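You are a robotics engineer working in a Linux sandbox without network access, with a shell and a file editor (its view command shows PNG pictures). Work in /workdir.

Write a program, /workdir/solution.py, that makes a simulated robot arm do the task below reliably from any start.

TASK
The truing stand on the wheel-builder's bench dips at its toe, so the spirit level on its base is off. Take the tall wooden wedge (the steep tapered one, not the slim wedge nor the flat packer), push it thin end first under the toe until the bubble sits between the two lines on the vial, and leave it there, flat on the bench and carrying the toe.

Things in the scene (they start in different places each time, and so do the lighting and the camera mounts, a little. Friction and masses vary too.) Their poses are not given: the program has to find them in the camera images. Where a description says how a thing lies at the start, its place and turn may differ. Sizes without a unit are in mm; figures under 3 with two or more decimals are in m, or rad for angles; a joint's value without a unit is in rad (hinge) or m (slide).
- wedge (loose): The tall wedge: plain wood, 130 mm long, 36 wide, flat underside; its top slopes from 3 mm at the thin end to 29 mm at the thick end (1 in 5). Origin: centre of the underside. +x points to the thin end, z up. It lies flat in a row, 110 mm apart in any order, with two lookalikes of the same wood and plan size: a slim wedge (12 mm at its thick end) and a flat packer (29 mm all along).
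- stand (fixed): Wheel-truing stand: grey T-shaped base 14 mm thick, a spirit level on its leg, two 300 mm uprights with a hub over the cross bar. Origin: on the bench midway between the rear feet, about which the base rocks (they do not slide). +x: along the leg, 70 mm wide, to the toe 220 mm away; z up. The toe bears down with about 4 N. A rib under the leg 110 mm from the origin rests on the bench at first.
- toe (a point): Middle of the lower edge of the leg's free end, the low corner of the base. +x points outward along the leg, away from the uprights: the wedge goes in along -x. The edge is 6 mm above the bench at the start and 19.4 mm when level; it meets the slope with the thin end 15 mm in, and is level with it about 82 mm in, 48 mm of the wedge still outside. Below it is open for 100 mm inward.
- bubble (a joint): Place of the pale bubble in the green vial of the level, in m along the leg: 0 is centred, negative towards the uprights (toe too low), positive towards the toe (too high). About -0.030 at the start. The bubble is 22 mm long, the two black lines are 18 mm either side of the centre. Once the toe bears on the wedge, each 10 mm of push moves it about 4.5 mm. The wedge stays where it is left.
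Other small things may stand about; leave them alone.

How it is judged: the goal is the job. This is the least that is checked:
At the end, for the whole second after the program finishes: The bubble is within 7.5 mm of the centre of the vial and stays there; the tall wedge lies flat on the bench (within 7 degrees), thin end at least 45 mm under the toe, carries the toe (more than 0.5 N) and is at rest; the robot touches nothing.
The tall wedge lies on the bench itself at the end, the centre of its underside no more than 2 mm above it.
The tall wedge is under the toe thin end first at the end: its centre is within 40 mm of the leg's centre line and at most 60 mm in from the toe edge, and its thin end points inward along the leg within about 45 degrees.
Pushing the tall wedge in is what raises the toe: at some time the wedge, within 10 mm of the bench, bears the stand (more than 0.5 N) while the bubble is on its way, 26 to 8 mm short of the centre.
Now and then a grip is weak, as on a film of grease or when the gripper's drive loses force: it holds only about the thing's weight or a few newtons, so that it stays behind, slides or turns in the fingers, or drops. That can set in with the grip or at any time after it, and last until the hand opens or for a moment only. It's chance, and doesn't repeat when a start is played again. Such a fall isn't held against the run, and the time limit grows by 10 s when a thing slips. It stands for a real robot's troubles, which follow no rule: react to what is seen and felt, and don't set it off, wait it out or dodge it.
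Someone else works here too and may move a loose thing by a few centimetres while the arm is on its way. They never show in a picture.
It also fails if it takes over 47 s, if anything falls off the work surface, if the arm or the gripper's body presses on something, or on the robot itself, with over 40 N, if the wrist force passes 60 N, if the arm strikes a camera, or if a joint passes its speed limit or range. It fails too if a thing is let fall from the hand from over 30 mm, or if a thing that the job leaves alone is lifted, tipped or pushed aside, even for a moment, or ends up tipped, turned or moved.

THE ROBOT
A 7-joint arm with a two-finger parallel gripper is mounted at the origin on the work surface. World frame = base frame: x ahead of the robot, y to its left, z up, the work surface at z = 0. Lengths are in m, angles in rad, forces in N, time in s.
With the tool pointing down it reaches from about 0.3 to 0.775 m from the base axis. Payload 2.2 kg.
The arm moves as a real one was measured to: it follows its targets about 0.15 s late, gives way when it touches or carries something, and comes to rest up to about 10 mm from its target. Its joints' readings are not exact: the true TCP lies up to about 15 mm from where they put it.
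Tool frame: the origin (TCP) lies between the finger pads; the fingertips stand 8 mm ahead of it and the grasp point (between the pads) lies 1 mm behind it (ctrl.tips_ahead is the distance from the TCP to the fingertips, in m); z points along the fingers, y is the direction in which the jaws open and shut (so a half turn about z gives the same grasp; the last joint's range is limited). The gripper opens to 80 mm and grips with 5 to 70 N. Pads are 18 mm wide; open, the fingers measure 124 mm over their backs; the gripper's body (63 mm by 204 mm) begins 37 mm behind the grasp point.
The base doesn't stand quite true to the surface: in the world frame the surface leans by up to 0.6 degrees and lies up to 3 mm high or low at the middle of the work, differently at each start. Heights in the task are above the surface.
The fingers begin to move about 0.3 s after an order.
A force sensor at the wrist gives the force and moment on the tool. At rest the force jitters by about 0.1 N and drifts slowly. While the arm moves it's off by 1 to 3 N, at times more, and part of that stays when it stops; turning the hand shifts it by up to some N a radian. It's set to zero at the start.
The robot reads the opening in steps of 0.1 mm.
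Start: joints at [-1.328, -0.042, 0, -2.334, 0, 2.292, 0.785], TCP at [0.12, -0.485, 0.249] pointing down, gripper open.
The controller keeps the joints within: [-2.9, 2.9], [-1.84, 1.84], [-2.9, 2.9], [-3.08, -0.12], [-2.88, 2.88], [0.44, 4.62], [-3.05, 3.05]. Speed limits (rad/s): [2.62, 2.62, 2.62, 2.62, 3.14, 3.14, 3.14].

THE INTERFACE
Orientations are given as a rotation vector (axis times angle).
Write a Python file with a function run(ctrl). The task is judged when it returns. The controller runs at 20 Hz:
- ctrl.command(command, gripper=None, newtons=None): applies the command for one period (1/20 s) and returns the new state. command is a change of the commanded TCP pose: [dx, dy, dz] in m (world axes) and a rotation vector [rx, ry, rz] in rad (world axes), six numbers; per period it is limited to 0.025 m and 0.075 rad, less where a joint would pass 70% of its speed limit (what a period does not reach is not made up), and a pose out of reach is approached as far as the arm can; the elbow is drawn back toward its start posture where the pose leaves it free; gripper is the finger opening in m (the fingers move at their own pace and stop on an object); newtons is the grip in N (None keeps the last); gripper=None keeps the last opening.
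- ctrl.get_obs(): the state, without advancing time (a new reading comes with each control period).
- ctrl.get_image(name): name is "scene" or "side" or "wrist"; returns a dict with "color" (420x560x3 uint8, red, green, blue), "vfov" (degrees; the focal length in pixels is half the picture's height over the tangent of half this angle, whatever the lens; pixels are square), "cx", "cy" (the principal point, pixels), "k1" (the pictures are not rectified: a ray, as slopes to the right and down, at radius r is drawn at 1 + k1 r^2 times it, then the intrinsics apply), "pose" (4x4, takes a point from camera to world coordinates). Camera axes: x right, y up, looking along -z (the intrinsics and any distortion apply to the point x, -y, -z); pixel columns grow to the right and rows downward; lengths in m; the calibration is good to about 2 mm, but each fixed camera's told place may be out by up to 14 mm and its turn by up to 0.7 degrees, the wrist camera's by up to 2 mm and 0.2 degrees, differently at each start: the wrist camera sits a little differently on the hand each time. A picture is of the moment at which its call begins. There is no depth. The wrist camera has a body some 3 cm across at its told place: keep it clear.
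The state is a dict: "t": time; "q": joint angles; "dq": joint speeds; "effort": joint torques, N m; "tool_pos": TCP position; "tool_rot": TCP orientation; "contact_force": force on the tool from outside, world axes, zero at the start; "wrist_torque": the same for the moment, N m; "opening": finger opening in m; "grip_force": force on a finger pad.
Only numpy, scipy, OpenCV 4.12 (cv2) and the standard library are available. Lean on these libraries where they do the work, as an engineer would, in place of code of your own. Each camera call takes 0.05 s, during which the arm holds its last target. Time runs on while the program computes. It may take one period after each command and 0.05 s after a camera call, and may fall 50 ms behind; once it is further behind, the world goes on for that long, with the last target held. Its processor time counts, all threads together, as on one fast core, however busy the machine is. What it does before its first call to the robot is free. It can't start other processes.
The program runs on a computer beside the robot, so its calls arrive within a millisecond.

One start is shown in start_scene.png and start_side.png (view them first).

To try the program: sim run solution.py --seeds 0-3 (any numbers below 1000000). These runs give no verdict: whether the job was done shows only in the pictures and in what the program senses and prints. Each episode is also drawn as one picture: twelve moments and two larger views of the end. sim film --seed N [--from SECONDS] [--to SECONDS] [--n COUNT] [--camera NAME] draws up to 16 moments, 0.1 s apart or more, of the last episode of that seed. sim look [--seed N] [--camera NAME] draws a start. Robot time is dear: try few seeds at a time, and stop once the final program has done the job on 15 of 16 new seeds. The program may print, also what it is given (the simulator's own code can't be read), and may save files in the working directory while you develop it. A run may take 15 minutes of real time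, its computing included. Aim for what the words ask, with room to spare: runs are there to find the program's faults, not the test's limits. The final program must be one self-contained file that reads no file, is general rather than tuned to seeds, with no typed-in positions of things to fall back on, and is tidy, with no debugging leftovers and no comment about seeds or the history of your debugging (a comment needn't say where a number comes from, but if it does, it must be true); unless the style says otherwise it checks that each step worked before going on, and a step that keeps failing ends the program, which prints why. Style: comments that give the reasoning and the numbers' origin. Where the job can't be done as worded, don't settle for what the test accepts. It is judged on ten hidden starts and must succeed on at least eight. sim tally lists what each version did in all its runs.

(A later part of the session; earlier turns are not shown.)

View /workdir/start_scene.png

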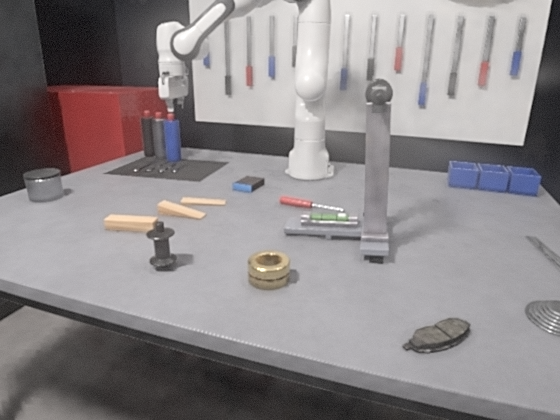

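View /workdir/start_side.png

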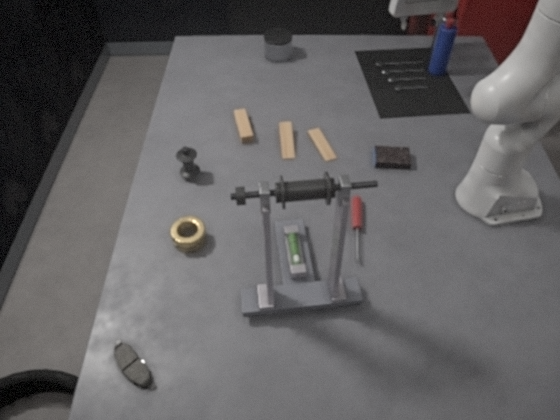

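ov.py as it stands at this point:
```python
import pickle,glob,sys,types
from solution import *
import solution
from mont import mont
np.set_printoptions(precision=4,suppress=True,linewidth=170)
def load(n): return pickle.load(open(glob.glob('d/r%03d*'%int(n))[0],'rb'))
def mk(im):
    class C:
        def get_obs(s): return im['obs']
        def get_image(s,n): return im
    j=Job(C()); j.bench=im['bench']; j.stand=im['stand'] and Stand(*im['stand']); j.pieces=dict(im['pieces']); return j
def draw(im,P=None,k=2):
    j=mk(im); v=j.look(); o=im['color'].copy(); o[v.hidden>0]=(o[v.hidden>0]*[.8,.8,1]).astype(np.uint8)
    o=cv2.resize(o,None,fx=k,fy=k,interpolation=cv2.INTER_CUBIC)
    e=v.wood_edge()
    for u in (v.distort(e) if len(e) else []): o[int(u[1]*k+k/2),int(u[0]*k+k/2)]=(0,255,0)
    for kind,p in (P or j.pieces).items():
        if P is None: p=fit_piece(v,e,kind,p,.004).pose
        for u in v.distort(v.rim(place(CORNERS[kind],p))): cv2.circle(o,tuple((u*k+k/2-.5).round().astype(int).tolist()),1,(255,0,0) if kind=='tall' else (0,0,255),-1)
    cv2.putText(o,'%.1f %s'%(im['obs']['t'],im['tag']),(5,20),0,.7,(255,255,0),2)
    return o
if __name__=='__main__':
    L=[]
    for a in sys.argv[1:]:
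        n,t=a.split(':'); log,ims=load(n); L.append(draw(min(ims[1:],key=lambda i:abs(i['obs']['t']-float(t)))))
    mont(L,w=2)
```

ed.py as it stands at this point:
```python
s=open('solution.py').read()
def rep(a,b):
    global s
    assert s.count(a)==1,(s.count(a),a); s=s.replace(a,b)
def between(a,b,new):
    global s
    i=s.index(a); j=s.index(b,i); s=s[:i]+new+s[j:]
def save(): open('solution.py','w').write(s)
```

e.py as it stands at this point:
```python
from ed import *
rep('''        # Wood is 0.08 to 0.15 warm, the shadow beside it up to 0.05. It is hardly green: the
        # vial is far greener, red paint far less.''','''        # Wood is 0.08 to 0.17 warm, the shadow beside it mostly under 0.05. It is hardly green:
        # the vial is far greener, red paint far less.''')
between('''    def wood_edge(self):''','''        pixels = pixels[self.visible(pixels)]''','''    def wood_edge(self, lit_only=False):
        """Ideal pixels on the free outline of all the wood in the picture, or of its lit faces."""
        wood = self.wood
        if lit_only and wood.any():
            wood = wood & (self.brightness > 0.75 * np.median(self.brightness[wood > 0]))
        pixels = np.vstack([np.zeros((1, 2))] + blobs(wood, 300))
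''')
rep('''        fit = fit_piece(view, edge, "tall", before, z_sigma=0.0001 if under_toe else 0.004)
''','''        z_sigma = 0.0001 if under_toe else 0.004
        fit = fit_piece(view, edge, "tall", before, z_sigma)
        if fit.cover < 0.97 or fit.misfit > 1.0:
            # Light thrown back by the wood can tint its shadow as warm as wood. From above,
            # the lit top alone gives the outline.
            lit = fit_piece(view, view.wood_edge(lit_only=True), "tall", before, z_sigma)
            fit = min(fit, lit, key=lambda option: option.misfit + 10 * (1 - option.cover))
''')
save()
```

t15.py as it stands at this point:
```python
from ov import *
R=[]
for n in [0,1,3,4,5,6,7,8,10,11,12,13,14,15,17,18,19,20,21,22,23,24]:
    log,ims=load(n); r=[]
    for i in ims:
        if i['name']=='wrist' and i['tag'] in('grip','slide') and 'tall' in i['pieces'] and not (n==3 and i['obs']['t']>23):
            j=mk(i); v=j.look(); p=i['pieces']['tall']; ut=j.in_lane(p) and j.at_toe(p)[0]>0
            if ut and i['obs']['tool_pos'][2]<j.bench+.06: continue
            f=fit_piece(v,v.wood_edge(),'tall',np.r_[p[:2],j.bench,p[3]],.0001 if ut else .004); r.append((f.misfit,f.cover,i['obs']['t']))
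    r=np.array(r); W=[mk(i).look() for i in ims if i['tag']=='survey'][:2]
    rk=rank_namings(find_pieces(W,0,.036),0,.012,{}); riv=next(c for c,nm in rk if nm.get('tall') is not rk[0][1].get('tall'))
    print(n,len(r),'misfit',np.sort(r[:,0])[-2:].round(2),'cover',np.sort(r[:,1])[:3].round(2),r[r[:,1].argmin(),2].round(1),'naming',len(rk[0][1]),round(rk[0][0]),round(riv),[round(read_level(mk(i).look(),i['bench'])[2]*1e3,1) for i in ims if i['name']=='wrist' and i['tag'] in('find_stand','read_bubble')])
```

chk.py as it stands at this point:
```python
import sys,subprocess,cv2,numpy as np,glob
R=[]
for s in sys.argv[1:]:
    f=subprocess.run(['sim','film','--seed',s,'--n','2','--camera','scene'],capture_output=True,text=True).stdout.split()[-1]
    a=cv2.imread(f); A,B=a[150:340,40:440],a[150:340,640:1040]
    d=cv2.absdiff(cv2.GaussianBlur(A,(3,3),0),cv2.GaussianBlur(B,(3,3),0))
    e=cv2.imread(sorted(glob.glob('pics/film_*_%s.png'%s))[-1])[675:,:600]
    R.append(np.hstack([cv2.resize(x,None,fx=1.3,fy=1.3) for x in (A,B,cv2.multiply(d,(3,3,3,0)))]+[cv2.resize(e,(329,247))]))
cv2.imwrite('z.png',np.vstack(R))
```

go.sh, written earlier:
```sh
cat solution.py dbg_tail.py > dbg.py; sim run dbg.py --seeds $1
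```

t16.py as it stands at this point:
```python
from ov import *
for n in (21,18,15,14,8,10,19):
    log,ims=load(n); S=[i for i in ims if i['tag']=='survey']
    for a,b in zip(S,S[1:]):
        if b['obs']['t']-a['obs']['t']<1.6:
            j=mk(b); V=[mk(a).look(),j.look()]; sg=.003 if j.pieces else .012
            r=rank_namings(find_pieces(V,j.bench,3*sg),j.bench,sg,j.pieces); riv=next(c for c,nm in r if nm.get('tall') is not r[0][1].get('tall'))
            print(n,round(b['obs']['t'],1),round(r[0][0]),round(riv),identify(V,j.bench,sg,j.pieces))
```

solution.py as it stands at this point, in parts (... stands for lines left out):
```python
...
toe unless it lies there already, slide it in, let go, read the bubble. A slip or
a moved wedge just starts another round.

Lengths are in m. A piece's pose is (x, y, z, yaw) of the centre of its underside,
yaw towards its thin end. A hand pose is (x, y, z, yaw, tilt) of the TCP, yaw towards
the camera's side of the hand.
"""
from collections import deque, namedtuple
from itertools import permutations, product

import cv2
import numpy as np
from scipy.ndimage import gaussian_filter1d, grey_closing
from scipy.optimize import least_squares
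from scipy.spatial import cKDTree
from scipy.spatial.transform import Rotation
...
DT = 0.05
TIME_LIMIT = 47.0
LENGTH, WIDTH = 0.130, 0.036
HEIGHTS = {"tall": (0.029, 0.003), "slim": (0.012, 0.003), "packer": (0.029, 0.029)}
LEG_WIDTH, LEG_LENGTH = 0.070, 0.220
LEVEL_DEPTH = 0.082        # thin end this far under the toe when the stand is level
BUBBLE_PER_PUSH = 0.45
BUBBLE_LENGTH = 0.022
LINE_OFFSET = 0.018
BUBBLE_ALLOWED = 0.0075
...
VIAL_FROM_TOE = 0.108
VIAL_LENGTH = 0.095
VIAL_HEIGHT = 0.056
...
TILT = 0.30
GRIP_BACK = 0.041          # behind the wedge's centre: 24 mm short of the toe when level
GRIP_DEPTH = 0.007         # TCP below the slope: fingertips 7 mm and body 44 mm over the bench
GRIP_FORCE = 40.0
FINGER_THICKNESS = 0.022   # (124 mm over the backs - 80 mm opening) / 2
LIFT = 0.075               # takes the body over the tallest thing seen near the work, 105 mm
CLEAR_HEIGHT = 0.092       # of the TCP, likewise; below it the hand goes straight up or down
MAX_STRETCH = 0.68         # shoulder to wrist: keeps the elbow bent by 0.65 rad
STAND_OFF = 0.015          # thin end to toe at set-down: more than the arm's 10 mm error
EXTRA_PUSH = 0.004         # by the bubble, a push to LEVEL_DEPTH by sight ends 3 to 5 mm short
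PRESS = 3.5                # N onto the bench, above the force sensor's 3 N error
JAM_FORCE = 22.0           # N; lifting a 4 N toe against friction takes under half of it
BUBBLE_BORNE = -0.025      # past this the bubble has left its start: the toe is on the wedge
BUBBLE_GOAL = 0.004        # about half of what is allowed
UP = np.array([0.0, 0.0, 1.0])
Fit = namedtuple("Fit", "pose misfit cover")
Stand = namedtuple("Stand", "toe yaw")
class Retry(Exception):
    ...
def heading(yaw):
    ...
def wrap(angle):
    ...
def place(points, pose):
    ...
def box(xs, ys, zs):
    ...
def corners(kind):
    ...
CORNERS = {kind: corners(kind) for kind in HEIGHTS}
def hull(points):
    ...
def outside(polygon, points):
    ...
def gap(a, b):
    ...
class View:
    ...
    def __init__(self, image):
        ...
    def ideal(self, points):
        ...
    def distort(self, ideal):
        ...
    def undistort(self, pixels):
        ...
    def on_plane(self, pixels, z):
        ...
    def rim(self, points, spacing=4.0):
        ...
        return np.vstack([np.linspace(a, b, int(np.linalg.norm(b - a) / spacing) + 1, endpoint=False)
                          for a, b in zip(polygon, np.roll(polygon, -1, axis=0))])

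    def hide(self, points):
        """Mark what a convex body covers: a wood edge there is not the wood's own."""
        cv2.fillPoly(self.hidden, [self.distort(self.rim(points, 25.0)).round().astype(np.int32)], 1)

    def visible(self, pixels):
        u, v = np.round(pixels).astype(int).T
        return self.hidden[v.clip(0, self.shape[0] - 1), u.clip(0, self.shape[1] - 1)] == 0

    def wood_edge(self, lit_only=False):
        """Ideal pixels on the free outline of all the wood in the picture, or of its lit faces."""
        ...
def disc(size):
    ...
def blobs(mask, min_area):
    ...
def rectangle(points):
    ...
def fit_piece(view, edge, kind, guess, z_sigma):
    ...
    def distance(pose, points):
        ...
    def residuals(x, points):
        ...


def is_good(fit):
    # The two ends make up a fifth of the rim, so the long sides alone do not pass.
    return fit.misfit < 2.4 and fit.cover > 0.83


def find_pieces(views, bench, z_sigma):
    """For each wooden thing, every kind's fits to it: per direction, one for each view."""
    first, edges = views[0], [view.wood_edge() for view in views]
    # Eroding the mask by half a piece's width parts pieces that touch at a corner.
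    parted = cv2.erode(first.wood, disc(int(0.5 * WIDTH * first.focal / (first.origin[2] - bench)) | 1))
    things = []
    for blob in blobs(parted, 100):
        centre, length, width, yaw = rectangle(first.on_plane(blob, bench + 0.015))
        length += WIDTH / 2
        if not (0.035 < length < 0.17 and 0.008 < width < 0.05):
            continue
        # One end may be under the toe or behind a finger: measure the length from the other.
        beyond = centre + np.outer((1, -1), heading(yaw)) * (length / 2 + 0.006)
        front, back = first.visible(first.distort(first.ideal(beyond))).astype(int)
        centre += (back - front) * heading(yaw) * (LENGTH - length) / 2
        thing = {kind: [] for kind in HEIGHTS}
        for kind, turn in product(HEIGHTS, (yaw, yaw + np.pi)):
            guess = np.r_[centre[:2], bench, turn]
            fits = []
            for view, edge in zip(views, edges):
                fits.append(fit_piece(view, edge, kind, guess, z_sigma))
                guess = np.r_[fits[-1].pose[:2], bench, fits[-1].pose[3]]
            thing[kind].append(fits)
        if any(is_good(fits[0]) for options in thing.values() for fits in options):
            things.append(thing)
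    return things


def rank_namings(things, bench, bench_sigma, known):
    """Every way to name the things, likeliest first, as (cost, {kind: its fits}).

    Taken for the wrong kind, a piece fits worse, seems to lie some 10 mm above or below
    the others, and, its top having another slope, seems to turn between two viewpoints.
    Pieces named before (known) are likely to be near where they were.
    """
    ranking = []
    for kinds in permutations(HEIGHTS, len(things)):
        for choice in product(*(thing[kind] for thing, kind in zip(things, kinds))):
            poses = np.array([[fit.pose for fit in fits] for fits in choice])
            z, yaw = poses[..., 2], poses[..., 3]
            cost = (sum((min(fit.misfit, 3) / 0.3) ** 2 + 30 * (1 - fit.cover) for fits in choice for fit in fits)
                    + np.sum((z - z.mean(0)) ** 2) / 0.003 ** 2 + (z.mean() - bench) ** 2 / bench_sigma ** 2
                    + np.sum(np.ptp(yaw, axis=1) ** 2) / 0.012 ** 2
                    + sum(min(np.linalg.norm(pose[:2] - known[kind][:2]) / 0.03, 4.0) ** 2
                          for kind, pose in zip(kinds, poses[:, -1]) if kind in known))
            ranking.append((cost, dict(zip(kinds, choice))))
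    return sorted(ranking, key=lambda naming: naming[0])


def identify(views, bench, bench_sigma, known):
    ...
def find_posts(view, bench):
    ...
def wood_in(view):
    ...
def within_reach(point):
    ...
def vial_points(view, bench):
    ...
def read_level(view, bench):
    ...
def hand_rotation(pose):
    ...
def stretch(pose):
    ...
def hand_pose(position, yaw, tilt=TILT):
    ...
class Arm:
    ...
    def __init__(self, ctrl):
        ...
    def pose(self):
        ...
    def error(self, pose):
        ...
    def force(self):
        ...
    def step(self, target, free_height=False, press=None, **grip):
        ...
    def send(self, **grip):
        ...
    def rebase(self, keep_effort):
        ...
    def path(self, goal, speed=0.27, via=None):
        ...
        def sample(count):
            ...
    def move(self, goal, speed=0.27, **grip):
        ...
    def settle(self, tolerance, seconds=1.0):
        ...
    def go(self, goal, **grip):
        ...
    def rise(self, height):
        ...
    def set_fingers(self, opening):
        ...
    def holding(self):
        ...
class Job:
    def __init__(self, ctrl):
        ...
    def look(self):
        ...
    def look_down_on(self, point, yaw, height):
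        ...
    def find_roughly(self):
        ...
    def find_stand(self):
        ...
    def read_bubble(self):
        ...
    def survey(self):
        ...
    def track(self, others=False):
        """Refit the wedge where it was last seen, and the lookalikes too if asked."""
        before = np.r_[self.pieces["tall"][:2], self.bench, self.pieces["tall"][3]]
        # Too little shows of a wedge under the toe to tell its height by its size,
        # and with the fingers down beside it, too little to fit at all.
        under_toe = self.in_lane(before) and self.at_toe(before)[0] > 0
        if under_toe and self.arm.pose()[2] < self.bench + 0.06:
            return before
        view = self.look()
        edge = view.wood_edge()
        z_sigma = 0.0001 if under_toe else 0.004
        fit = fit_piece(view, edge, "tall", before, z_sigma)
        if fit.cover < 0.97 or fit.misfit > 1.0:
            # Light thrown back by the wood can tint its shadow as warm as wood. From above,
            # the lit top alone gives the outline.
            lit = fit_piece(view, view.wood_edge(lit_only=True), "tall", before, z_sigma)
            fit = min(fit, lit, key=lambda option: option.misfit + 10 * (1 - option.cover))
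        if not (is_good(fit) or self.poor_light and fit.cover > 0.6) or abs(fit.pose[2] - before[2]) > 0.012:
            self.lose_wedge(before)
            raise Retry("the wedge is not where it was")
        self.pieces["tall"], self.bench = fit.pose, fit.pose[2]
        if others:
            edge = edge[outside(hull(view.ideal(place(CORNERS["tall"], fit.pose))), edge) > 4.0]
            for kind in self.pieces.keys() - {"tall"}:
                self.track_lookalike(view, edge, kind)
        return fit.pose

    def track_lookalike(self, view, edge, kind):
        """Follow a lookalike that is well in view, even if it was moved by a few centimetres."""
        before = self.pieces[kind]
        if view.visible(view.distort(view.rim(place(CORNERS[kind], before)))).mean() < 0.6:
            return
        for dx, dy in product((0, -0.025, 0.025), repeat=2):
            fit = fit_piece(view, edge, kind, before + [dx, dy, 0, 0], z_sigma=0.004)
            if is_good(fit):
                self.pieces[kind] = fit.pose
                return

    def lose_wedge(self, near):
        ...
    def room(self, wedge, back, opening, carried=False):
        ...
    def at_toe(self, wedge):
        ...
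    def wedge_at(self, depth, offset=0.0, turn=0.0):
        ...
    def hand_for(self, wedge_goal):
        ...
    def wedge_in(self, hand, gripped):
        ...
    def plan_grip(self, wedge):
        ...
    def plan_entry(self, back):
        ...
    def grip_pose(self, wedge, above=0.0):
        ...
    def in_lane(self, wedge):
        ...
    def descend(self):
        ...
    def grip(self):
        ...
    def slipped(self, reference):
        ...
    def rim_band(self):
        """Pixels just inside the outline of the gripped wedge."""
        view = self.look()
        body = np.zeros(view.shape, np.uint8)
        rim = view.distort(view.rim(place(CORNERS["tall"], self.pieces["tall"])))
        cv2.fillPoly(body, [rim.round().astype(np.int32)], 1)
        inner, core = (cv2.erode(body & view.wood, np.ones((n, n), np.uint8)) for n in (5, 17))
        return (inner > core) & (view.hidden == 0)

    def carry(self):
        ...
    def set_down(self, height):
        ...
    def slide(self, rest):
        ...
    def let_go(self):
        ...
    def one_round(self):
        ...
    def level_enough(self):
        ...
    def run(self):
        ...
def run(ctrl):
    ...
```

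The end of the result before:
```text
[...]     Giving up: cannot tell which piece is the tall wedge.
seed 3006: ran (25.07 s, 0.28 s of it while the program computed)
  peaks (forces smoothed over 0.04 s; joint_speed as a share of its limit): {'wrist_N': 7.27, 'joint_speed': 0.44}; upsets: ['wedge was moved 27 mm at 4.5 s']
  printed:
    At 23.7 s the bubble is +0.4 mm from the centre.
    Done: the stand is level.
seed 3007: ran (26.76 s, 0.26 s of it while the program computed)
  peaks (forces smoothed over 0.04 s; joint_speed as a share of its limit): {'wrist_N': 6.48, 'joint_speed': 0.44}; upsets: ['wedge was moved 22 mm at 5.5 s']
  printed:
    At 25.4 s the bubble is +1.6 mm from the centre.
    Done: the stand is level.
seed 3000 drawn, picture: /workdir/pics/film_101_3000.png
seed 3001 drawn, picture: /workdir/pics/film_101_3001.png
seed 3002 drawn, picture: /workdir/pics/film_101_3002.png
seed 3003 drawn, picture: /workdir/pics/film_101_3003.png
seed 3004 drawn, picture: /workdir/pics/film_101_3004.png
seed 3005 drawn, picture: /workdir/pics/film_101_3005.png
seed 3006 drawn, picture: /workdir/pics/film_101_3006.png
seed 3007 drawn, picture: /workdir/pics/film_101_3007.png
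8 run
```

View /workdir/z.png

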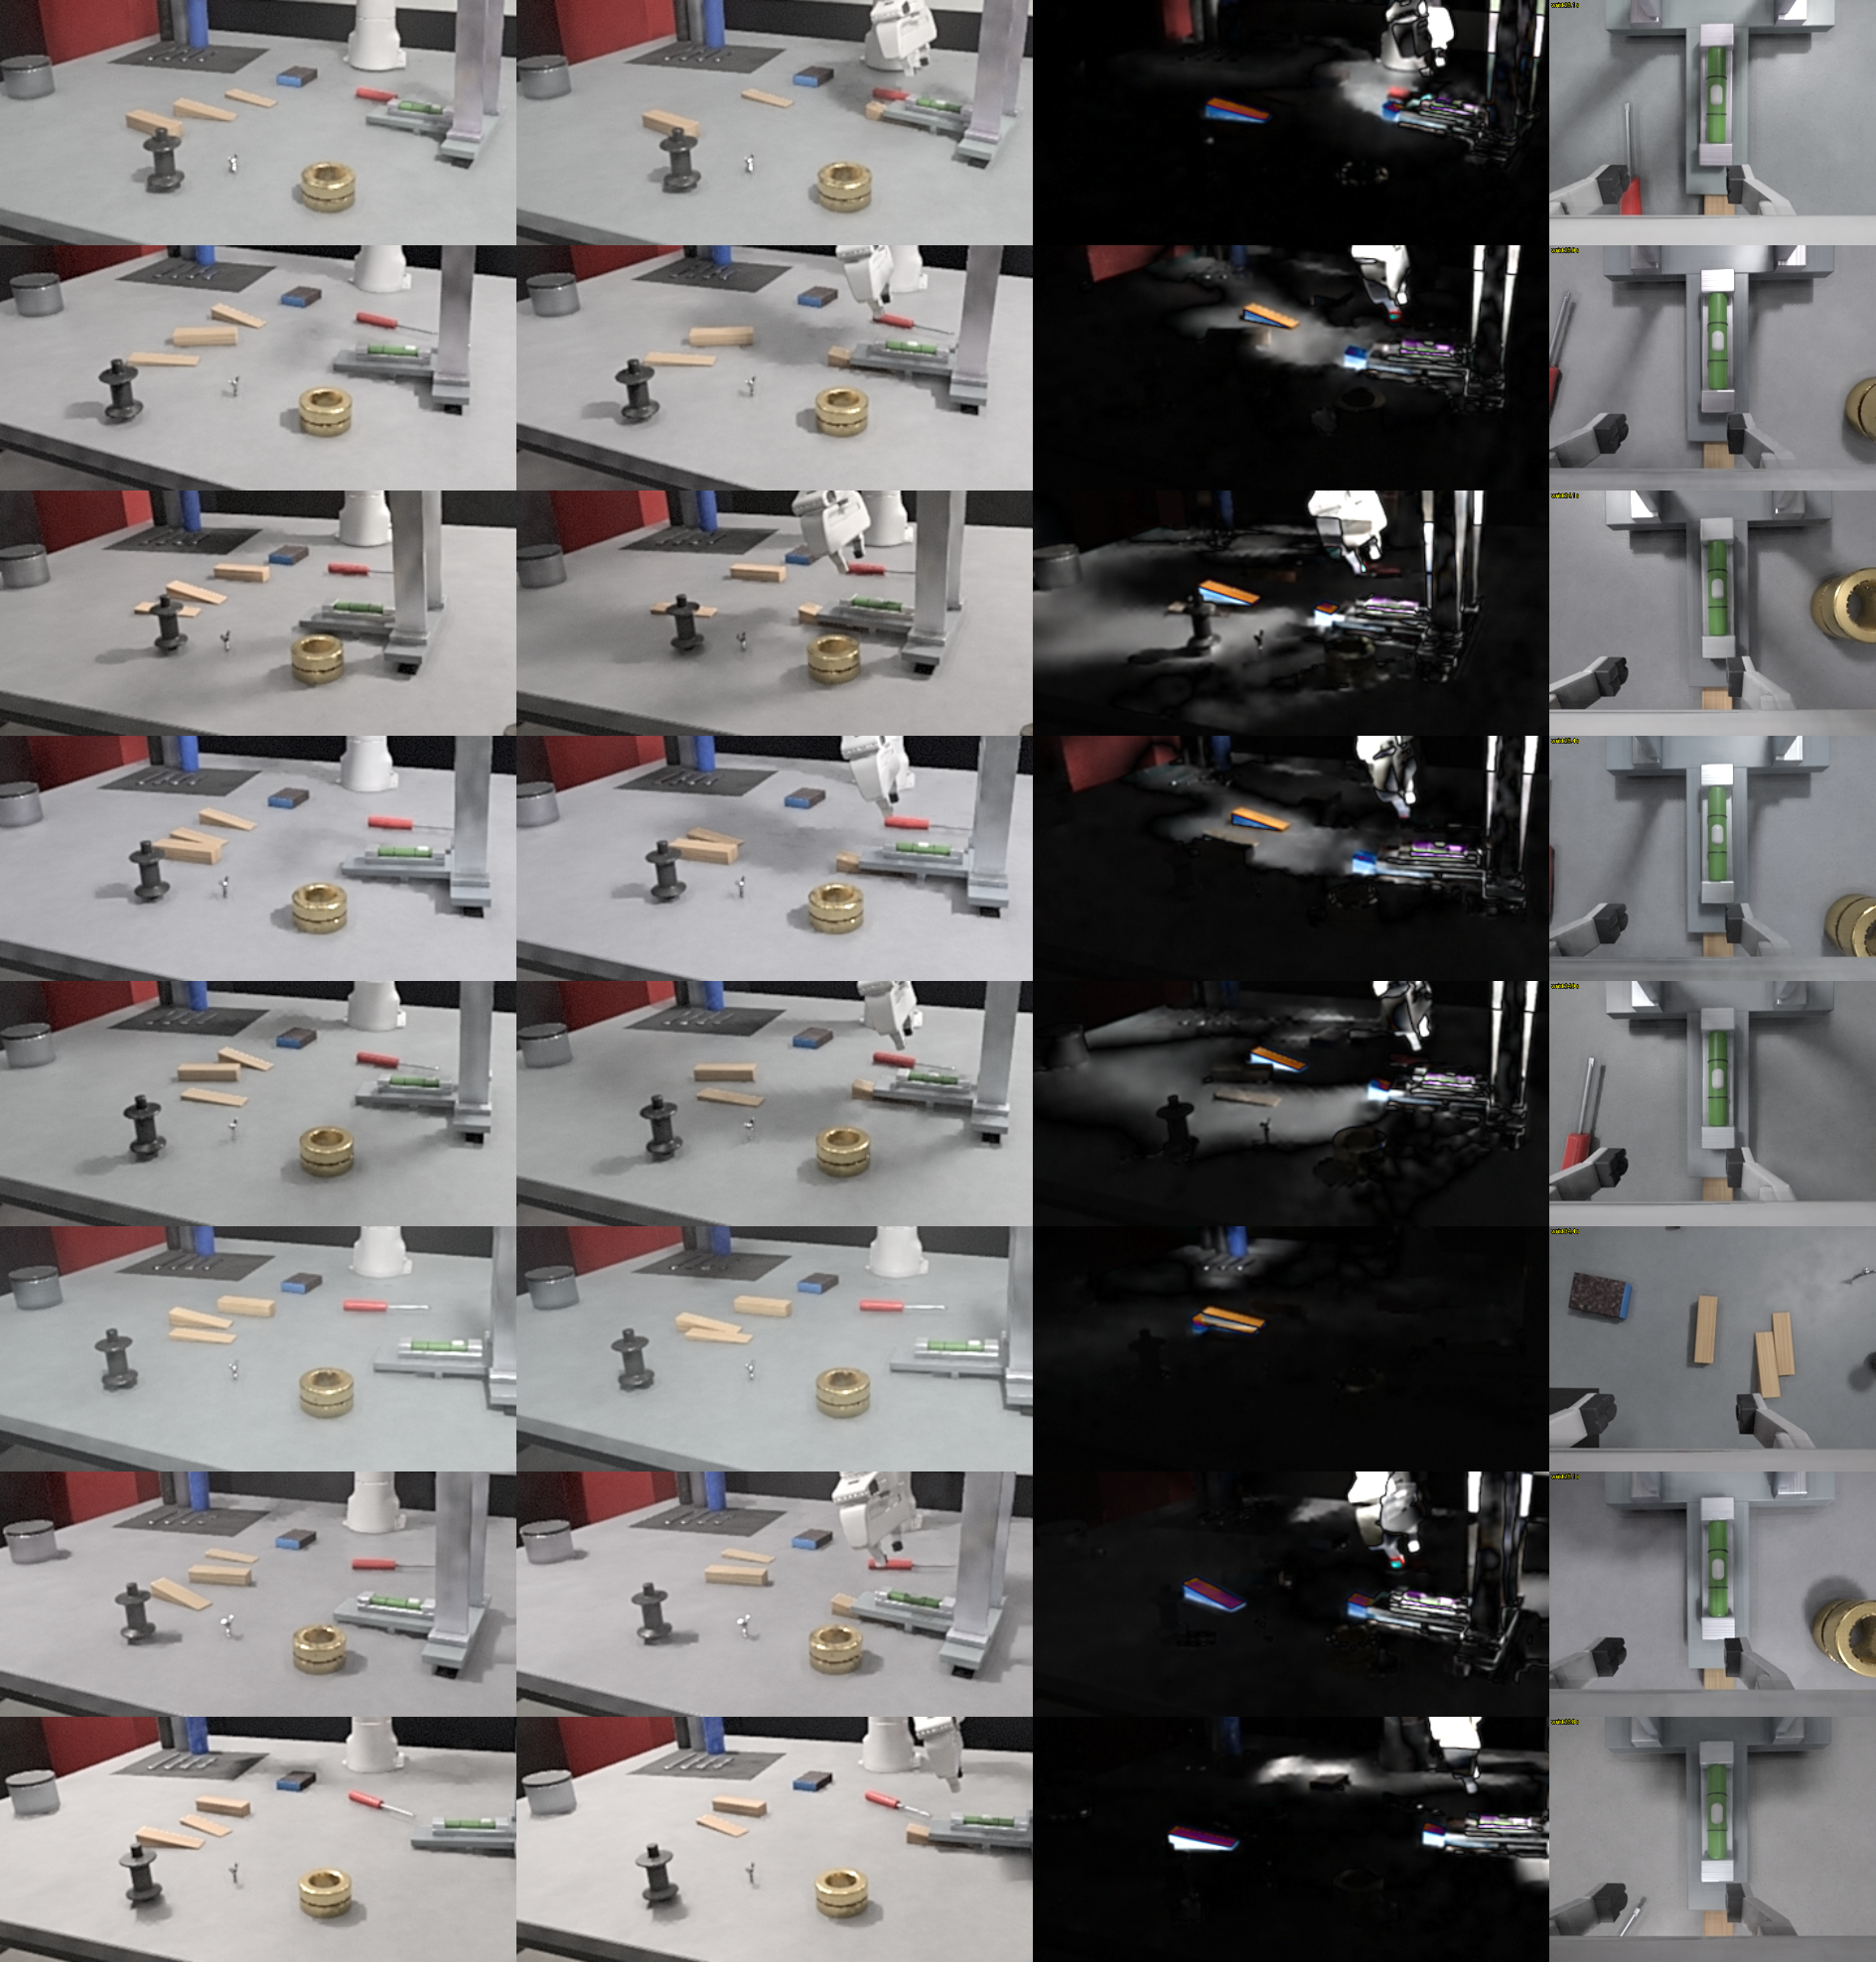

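```bash
cd /workdir && sh go.sh 3005 | head -5; python3 - <<'E'
from ov import *
log,ims=load(25)
S=[i for i in ims if i['tag']=='survey'][:4]
mont([draw(i,P={}) if False else draw(i) for i in S],w=2)
print([i['obs']['t'] for i in S])
E
```

View /workdir/m.png

```text
seed 3005: ran (34.2 s, 0.85 s of it while the program computed)
  peaks (forces smoothed over 0.04 s; joint_speed as a share of its limit): {'wrist_N': 3.23, 'joint_speed': 0.46}; upsets: ['wedge was moved 35 mm at 4.9 s']
  printed:
      3.6 find_stand [0.6068 0.1585 0.0686 1.6905]
          naming 1 8.9 54.1
[5.85, 6.9, 8.0, 9.25]
```

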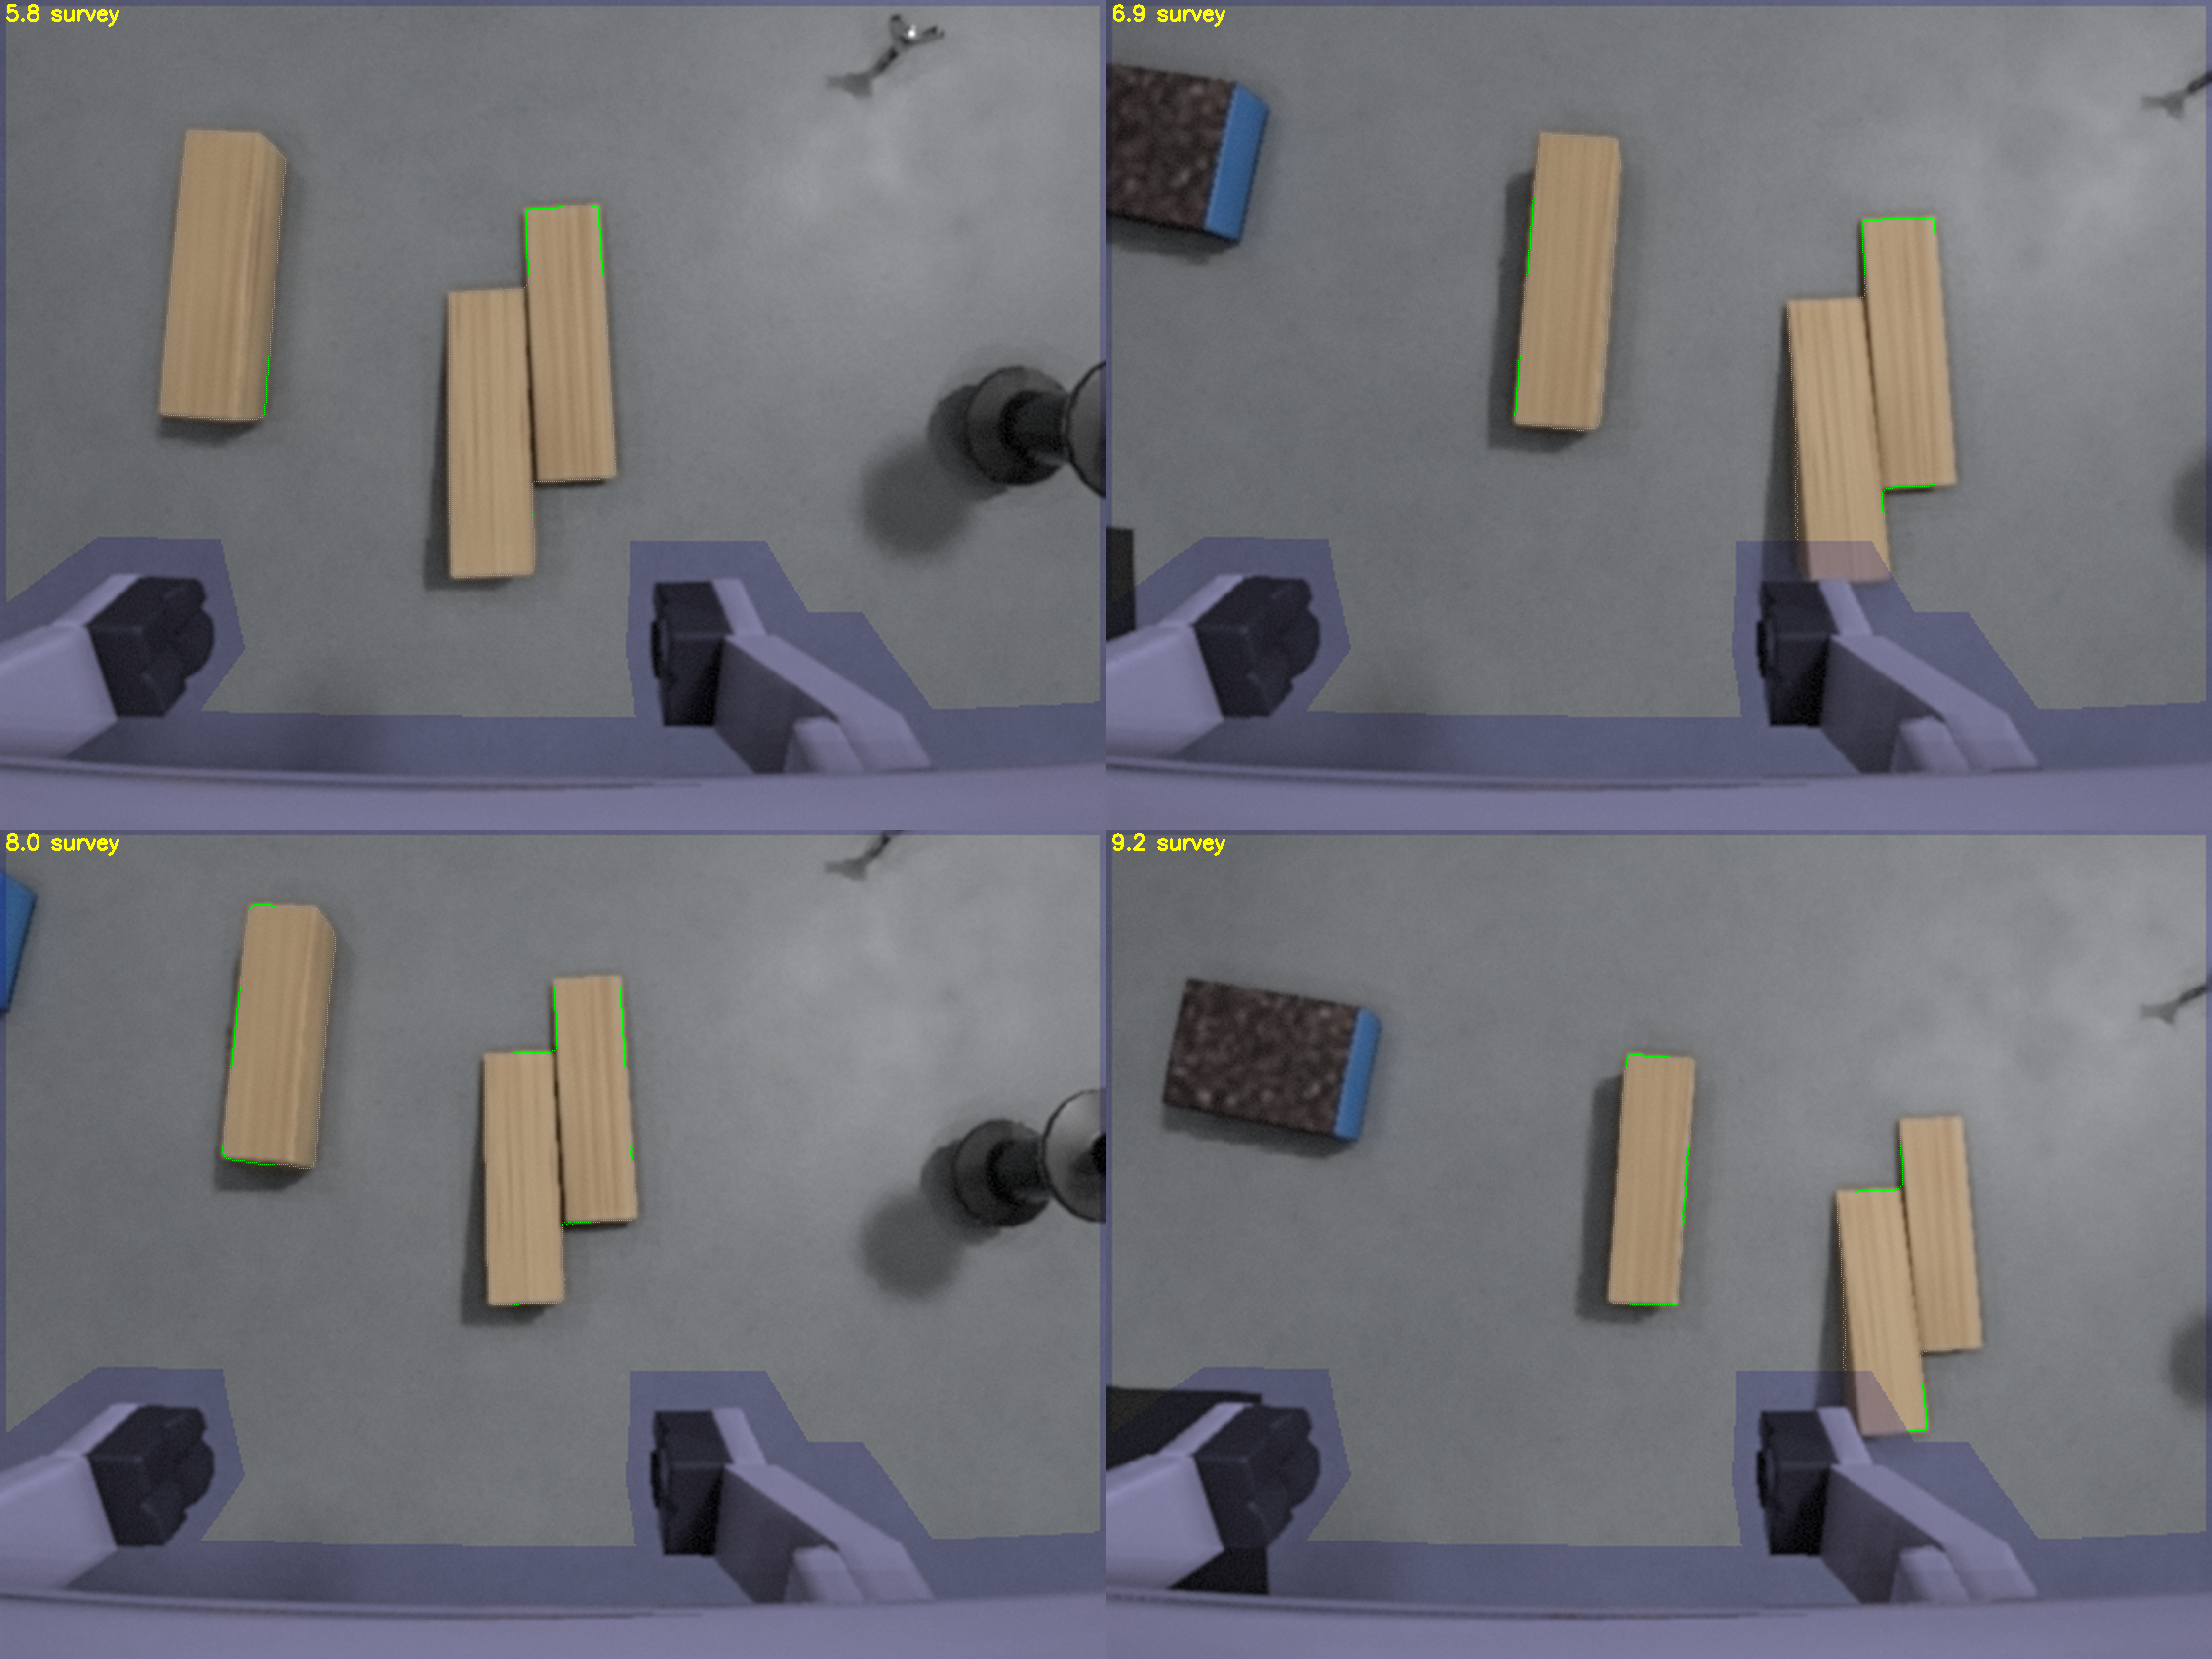

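```bash
cd /workdir && cp solution.py prev.py && cat > e.py <<'E'
from ed import *
rep('''from collections import deque, namedtuple
''','''from collections import deque, namedtuple
from copy import copy
''')
rep('''    def visible(self, pixels):''','''    def without(self, poses):
        """This view with pieces hidden, 4 mm to spare, so that a neighbour's outline is fitted alone."""
        view = copy(self)
        view.hidden = self.hidden.copy()
        for pose in poses:
            view.hide(place(box((-1, 1), (-1, 1), (0, 1)) * [LENGTH / 2 + 0.004, WIDTH / 2 + 0.004, 0.015], pose))
        return view

    def visible(self, pixels):''')
between('''def find_pieces(''','''def rank_namings(''','''def guess_poses(view, blob, bench):
    """Rough poses of the one piece, or the two side by side, in a blob eroded by WIDTH / 4 all round."""
    points = view.on_plane(blob, bench + 0.015)
    centre, length, width, yaw = rectangle(points)
    length += WIDTH / 2
    if 0.035 < length < 0.17 and 0.008 < width < 0.04:
        # One end may be under the toe or behind a finger: measure the length from the other.
        beyond = centre + np.outer((1, -1), heading(yaw)) * (length / 2 + 0.006)
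        front, back = view.visible(view.distort(view.ideal(beyond))).astype(int)
        centre += (back - front) * heading(yaw) * (LENGTH - length) / 2
        return [np.r_[centre[:2], bench, yaw]]
    if not (0.12 < length < 2 * LENGTH and 0.04 <= width < 0.1):
        return []
    # The two longest straight stretches of the outline are the two pieces' outer sides.
    polygon = cv2.approxPolyDP(points[:, :2].astype(np.float32), 0.003, True)[:, 0].astype(float)
    sides = np.roll(polygon, -1, axis=0) - polygon
    poses = []
    for i in np.argsort(np.hypot(*sides.T))[-2:]:
        yaw, middle = np.arctan2(*sides[i, ::-1]), polygon[i] + sides[i] / 2
        across = heading(yaw + np.pi / 2)[:2]
        poses.append(np.r_[middle + across * np.sign(across @ (centre[:2] - middle)) * WIDTH / 4, bench, yaw])
    return poses


def fit_all_kinds(views, rough, z_sigma):
    """Every kind's fits to one wooden thing: per direction, one for each view."""
    edges = [view.wood_edge() for view in views]
    thing = {kind: [] for kind in HEIGHTS}
    for kind, turn in product(HEIGHTS, (0, np.pi)):
        guess, fits = rough + [0, 0, 0, turn], []
        for view, edge in zip(views, edges):
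            fits.append(fit_piece(view, edge, kind, guess, z_sigma))
            guess = np.r_[fits[-1].pose[:2], rough[2], fits[-1].pose[3]]
        thing[kind].append(fits)
    return thing


def find_pieces(views, bench, z_sigma):
    """The fits to each wooden thing that has the shape of a piece in the first view."""
    first, things = views[0], []
    # Eroding the mask by half a piece's width parts pieces that touch at a corner.
    parted = cv2.erode(first.wood, disc(int(0.5 * WIDTH * first.focal / (first.origin[2] - bench)) | 1))
    for blob in blobs(parted, 100):
        for rough, *neighbours in permutations(guess_poses(first, blob, bench)) if blob.size else ():
            things.append(fit_all_kinds([view.without(neighbours) for view in views], rough, z_sigma))
    return [thing for thing in things if any(is_good(fits[0]) for options in thing.values() for fits in options)]


''')
rep('''        for rough, *neighbours in permutations(guess_poses(first, blob, bench)) if blob.size else ():
            things.append(fit_all_kinds([view.without(neighbours) for view in views], rough, z_sigma))
''','''        poses = guess_poses(first, blob, bench)
        for i, rough in enumerate(poses):
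            things.append(fit_all_kinds([view.without(poses[:i] + poses[i + 1:]) for view in views], rough, z_sigma))
''')
between('''        view = self.look()
        edge = view.wood_edge()
        z_sigma''','''        if fit.cover < 0.97''','''        picture = self.look()
        lookalikes = [kind for kind in self.pieces if kind != "tall"]
        view = picture.without(self.pieces[kind] for kind in lookalikes)
        z_sigma = 0.0001 if under_toe else 0.004
        fit = fit_piece(view, view.wood_edge(), "tall", before, z_sigma)
''')
between('''        if others:
            edge = edge[''','''    def track_lookalike''','''        if others:
            view = picture.without([fit.pose])
            edge = view.wood_edge()
            edge = edge[outside(hull(view.ideal(place(CORNERS["tall"], fit.pose))), edge) > 4.0]
            for kind in lookalikes:
                self.track_lookalike(view, edge, kind)
        return fit.pose

''')
save()
E
python3 e.py; sed -i 's/(21,18,15,14,8,10,19)/(21,18,15,14,8,10,19,25)/' t16.py; python3 t16.py > t16_new.txt; diff t16_old.txt t16_new.txt | cut -c1-260; python3 t15.py | sed 's/np.float64//g'
python3 - <<'E'
from ov import *
import glob
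# widths of eroded single blobs
W=[]
for n in range(25):
    try: log,ims=load(n)
    except: continue
    for i in ims:
        if i['tag']=='survey':
            v=mk(i).look(); b=i['bench']
            for blob in blobs(cv2.erode(v.wood, disc(int(0.5 * WIDTH * v.focal / (v.origin[2] - b)) | 1)),100):
                r=rectangle(v.on_plane(blob,b+.015)); W.append((round(r[2],4),round(r[1],3),n))
print(sorted(W)[-12:])
E
```

```text
17a18,40
> 25 6.9 38 98 {'slim': array([ 0.6036, -0.2105,  0.0073,  1.7581]), 'tall': array([ 0.5727, -0.2543,  0.0066,  1.7472]), 'packer': array([ 0.4398, -0.2021,  0.005 ,  1.6125])}
> 25 8.0 41 91 {'slim': array([ 0.6034, -0.2117,  0.0026,  1.7492]), 'tall': array([ 0.5716, -0.2566,  0.0033,  1.736 ]), 'packer': array([ 0.4377, -0.2021,  0.0015,  4.7461])}
> 25 9.2 34 89 {'slim': array([ 0.6026, -0.2107,  0.0093,  1.7565]), 'tall': array([ 0.5723, -0.2549,  0.0084,  1.7437]), 'packer': array([ 0.4402, -0.2023,  0.0036,  4.7574])}
> 25 10.5 53 114 {'tall': array([ 0.5723, -0.2563,  0.0055,  1.7327]), 'slim': array([ 0.6026, -0.2107,  0.0094,  1.7566]), 'packer': array([ 0.44  , -0.203 ,  0.0051,  1.6035])}
> 25 11.6 38 105 {'slim': array([ 0.6034, -0.2106,  0.0078,  1.7601]), 'tall': array([ 0.5735, -0.2542,  0.0036,  1.7469]), 'packer': array([ 0.44  , -0.2024,  0.006 ,  1.6131])}
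> 25 12.7 39 90 {'slim': array([ 0.6034, -0.2116,  0.0024,  1.7481]), 'tall': array([ 0.5715, -0.2566,  0.0031,  1.7367]), 'packer': array([ 0.4375, -0.2022,  0.001 ,  1.603 ])}
> 25 14.0 40 93 {'slim': array([ 0.6026, -0.2107,  0.0091,  1.7582]), 'tall': array([ 0.5723, -0.2549,  0.0084,  1.7453]), 'packer': array([ 0.4401, -0.2024,  0.0038,  4.7595])}
> 25 15.2 49 105 {'tall': array([ 0.5722, -0.2564,  0.0055,  1.7344]), 'slim': array([ 0.6042, -0.2115,  0.0055,  1.7504]), 'packer': array([ 0.4399, -0.203 ,  0.0049,  1.603 ])}
> 25 16.3 39 103 {'slim': array([ 0.6035, -0.2106,  0.0077,  1.76  ]), 'tall': array([ 0.5726, -0.2548,  0.0075,  1.7456]), 'packer': array([ 0.4399, -0.2023,  0.0056,  4.7547])}
> 25 17.4 36 89 {'slim': array([ 0.6035, -0.2118,  0.0027,  1.7493]), 'tall': array([ 0.5715, -0.2566,  0.0031,  1.7364]), 'packer': array([ 0.4377, -0.2023,  0.0012,  1.6047])}
> 25 18.6 39 91 {'slim': array([ 0.6024, -0.2107,  0.0095,  1.7578]), 'tall': array([ 0.5724, -0.255 ,  0.0081,  1.7444]), 'packer': array([ 0.4401, -0.2025,  0.0036,  1.618 ])}
> 25 19.9 54 114 {'tall': array([ 0.5723, -0.2564,  0.0056,  1.735 ]), 'slim': array([ 0.6025, -0.2108,  0.0094,  1.757 ]), 'packer': array([ 0.4399, -0.203 ,  0.0048,  1.6022])}
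> 25 20.9 39 105 {'slim': array([ 0.6034, -0.2107,  0.0079,  1.7593]), 'tall': array([ 0.5726, -0.2547,  0.0073,  1.7448]), 'packer': array([ 0.4399, -0.2024,  0.0057,  4.7555])}
> 25 22.1 39 90 {'slim': array([ 0.6034, -0.2117,  0.0024,  1.7479]), 'tall': array([ 0.5715, -0.2566,  0.0026,  1.738 ]), 'packer': array([ 0.4376, -0.2022,  0.0012,  4.7458])}
> 25 23.3 41 93 {'slim': array([ 0.6024, -0.2107,  0.0095,  1.7578]), 'tall': array([ 0.5723, -0.2549,  0.0085,  1.7456]), 'packer': array([ 0.4402, -0.2024,  0.0034,  1.6181])}
> 25 24.6 50 107 {'tall': array([ 0.5722, -0.2564,  0.0057,  1.7348]), 'slim': array([ 0.6041, -0.2114,  0.0051,  1.7494]), 'packer': array([ 0.4398, -0.203 ,  0.0048,  4.7445])}
> 25 25.6 38 103 {'slim': array([ 0.6033, -0.2108,  0.0082,  1.76  ]), 'tall': array([ 0.573 , -0.2545,  0.0056,  1.7468]), 'packer': array([ 0.4399, -0.2023,  0.0055,  4.7554])}
> 25 26.8 38 91 {'slim': array([ 0.6034, -0.2116,  0.0021,  1.7485]), 'tall': array([ 0.5716, -0.2566,  0.0028,  1.7363]), 'packer': array([ 0.4377, -0.2022,  0.0012,  4.7452])}
> 25 28.0 40 92 {'slim': array([ 0.6026, -0.2107,  0.0091,  1.7579]), 'tall': array([ 0.5723, -0.2549,  0.0084,  1.7457]), 'packer': array([ 0.4401, -0.2024,  0.0037,  1.6182])}
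> 25 29.3 50 105 {'tall': array([ 0.5722, -0.2564,  0.0057,  1.7345]), 'slim': array([ 0.6026, -0.2107,  0.0091,  1.7579]), 'packer': array([ 0.4399, -0.203 ,  0.0049,  1.6027])}
> 25 30.3 37 102 {'slim': array([ 0.6035, -0.2107,  0.0076,  1.7597]), 'tall': array([ 0.5726, -0.2549,  0.0075,  1.7433]), 'packer': array([ 0.4398, -0.2023,  0.0053,  1.6133])}
> 25 31.5 36 99 {'tall': array([ 0.5715, -0.2566,  0.0029,  1.737 ]), 'slim': array([ 0.6035, -0.2116,  0.0022,  1.7495]), 'packer': array([ 0.4378, -0.2023,  0.0016,  4.7459])}
> 25 32.7 39 93 {'slim': array([ 0.6026, -0.2108,  0.0091,  1.7569]), 'tall': array([ 0.5723, -0.2551,  0.0086,  1.7445]), 'packer': array([ 0.4401, -0.2025,  0.0035,  4.7601])}
0 6 misfit [0.73 2.08] cover [0.99 1.   1.  ] 10.6 naming 3 20 47 [(30.1), (0.5)]
1 9 misfit [1.41 1.61] cover [0.99 0.99 1.  ] 7.9 naming 3 30 46 [(30.0), (-0.9)]
3 11 misfit [1.06 1.4 ] cover [0.58 0.99 1.  ] 22.4 naming 3 404 427 [(30.2), (1.2)]
4 10 misfit [0.5  0.53] cover [1. 1. 1.] 8.5 naming 3 38 229 [(30.0), (0.2)]
5 9 misfit [0.58 0.84] cover [1. 1. 1.] 7.9 naming 3 50 173 [(29.8), (0.6)]
6 10 misfit [0.57 0.64] cover [1. 1. 1.] 8.8 naming 3 81 202 [(29.6), (0.7)]
7 10 misfit [0.68 0.76] cover [0.99 1.   1.  ] 9.4 naming 3 122 228 [(30.0), (1.8)]
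8 18 misfit [0.99 1.34] cover [0.99 0.99 1.  ] 22.7 naming 3 135 229 [(30.0), (0.9)]
10 10 misfit [0.62 0.73] cover [1. 1. 1.] 8.4 naming 2 51 189 [(29.9), (3.4)]
11 10 misfit [0.55 0.6 ] cover [1. 1. 1.] 7.8 naming 3 39 167 [(29.9), (-0.6)]
12 10 misfit [0.77 0.77] cover [0.99 1.   1.  ] 9.4 naming 3 92 197 [(30.3), (0.2)]
13 9 misfit [0.59 0.62] cover [1. 1. 1.] 8.7 naming 3 28 111 [(29.6), (-0.4)]
14 28 misfit [0.65 0.67] cover [1. 1. 1.] 8.1 naming 3 73 224 [(30.3), (0.2)]
15 23 misfit [1.72 1.76] cover [0.55 0.88 0.95] 27.5 naming 3 141 151 [(30.1), (7.8)]
17 28 misfit [0.72 0.76] cover [0.99 0.99 0.99] 11.1 naming 3 29 114 [(29.8), (-1.0)]
18 32 misfit [0.79 0.8 ] cover [1. 1. 1.] 9.1 naming 3 130 198 [(29.7), (28.6), (-0.4)]
19 13 misfit [1.29 1.63] cover [0.9  0.92 0.93] 12.8 naming 3 146 152 [(30.1), (7.2), (-1.0)]
20 14 misfit [0.6  0.79] cover [0.99 1.   1.  ] 9.3 naming 3 28 107 [(30.2), (-2.5), (0.1)]
21 14 misfit [0.66 0.69] cover [1. 1. 1.] 7.7 naming 3 120 182 [(30.4)]
22 28 misfit [0.77 0.8 ] cover [0.99 1.   1.  ] 19.4 naming 3 120 182 [(30.4), (-0.5)]
23 14 misfit [0.5  0.53] cover [1. 1. 1.] 8.3 naming 3 37 204 [(29.7), (14.8), (0.0)]
24 6 misfit [1.54 1.95] cover [0.37 0.79 0.79] 13.7 naming 3 49 184 [(29.8)]
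[(0.0386, 0.118, 17), (0.0406, 0.073, 3), (0.0463, 0.123, 21), (0.0463, 0.123, 22), (0.0605, 0.086, 8), (0.0657, 0.095, 3), (0.0671, 0.095, 3), (0.0688, 0.07, 3), (0.0711, 0.095, 15), (0.0716, 0.095, 15), (0.0716, 0.095, 15), (0.083, 0.086, 8)]
```

```bash
cd /workdir && sed -i 's/0.008 < width < 0.04:/0.008 < width < 0.05:/; s/0.04 <= width < 0.1/0.05 <= width < 0.1/' solution.py && python3 t16.py | cut -c1-60 | head -20 && sh go.sh 3005 && python3 chk.py 3005
```

View /workdir/z.png

```text
21 6.3 120 182 {'slim': array([ 0.528 , -0.2765,  0.0034,  1
21 16.4 57 126 {'slim': array([ 0.5313, -0.2756,  0.0035,  1
18 7.5 130 198 {'tall': array([ 0.5376, -0.2582,  0.0131,  1
18 16.2 107 221 {'tall': array([ 0.5407, -0.2636,  0.011 ,  
18 46.3 26 46 {'tall': array([0.4226, 0.155 , 0.005 , 1.3995
15 6.8 141 151 {}
15 8.2 22 95 {'packer': array([ 0.619 , -0.224 ,  0.0037,  4
15 29.7 21 51 {'tall': array([0.6284, 0.1585, 0.0045, 1.7259
15 36.1 17 48 {'tall': array([0.6286, 0.1589, 0.0051, 1.7239
15 42.5 17 49 {'tall': array([0.6285, 0.159 , 0.005 , 1.7284
14 6.7 73 224 {'packer': array([ 0.3913, -0.2462,  0.004 ,  
14 25.2 108 234 {'packer': array([ 0.3914, -0.2464,  0.0078,
8 6.5 135 229 {'slim': array([ 0.4439, -0.2329,  0.0008,  1.
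8 21.7 33 50 {'tall': array([0.5564, 0.0281, 0.0065, 1.4209]
10 7.2 51 189 {'tall': array([ 0.6428, -0.2513,  0.003 ,  1.
19 7.0 146 152 {}
19 8.4 24 106 {'packer': array([ 0.619 , -0.2241,  0.004 ,  
25 6.9 38 98 {'slim': array([ 0.6036, -0.2105,  0.0073,  1.7
25 8.0 41 91 {'slim': array([ 0.6034, -0.2117,  0.0026,  1.7
25 9.2 34 89 {'slim': array([ 0.6026, -0.2107,  0.0093,  1.7
seed 3005: ran (25.45 s, 0.3 s of it while the program computed)
  peaks (forces smoothed over 0.04 s; joint_speed as a share of its limit): {'wrist_N': 7.56, 'joint_speed': 0.46}; upsets: ['wedge was moved 35 mm at 4.9 s']
  printed:
      3.6 find_stand [0.6068 0.1585 0.0686 1.6905]
          naming 3 37.6 97.8
      6.9 survey ({'slim': array([ 0.6036, -0.2105,  0.0073,  1.7581]), 'tall': array([ 0.5727, -0.2543,  0.0066,  1.7472]), 'packer': array([ 0.4398, -0.2021,  0.005 ,  1.6125])}, [array([ 0.7708, -0.2353]), array([ 0.2573, -0.1751])])
      12.0 grip ('open', 0.066, 'back', 0.053000000000000005, 'hand', array([ 0.5825, -0.3057,  0.025 ,  1.7383,  0.2987]), 'room', (np.float64(0.0149), np.float64(0.1422), array([-0.015,  0.   ,  0.   ])))
          band 1.0
          band 1.0
      17.8 set_down 
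      17.8 carry [-0.0153 -0.0003  0.0011]
      20.9 slide [0.0872 0.0006 0.0003]
      23.1 let_go 
      24.1 read_bubble 
    At 24.1 s the bubble is +1.2 mm from the centre.
    Done: the stand is level.
      saved d/r026_2410.pkl
seed 3005 drawn, picture: /workdir/pics/film_103_3005.png
1 run
```

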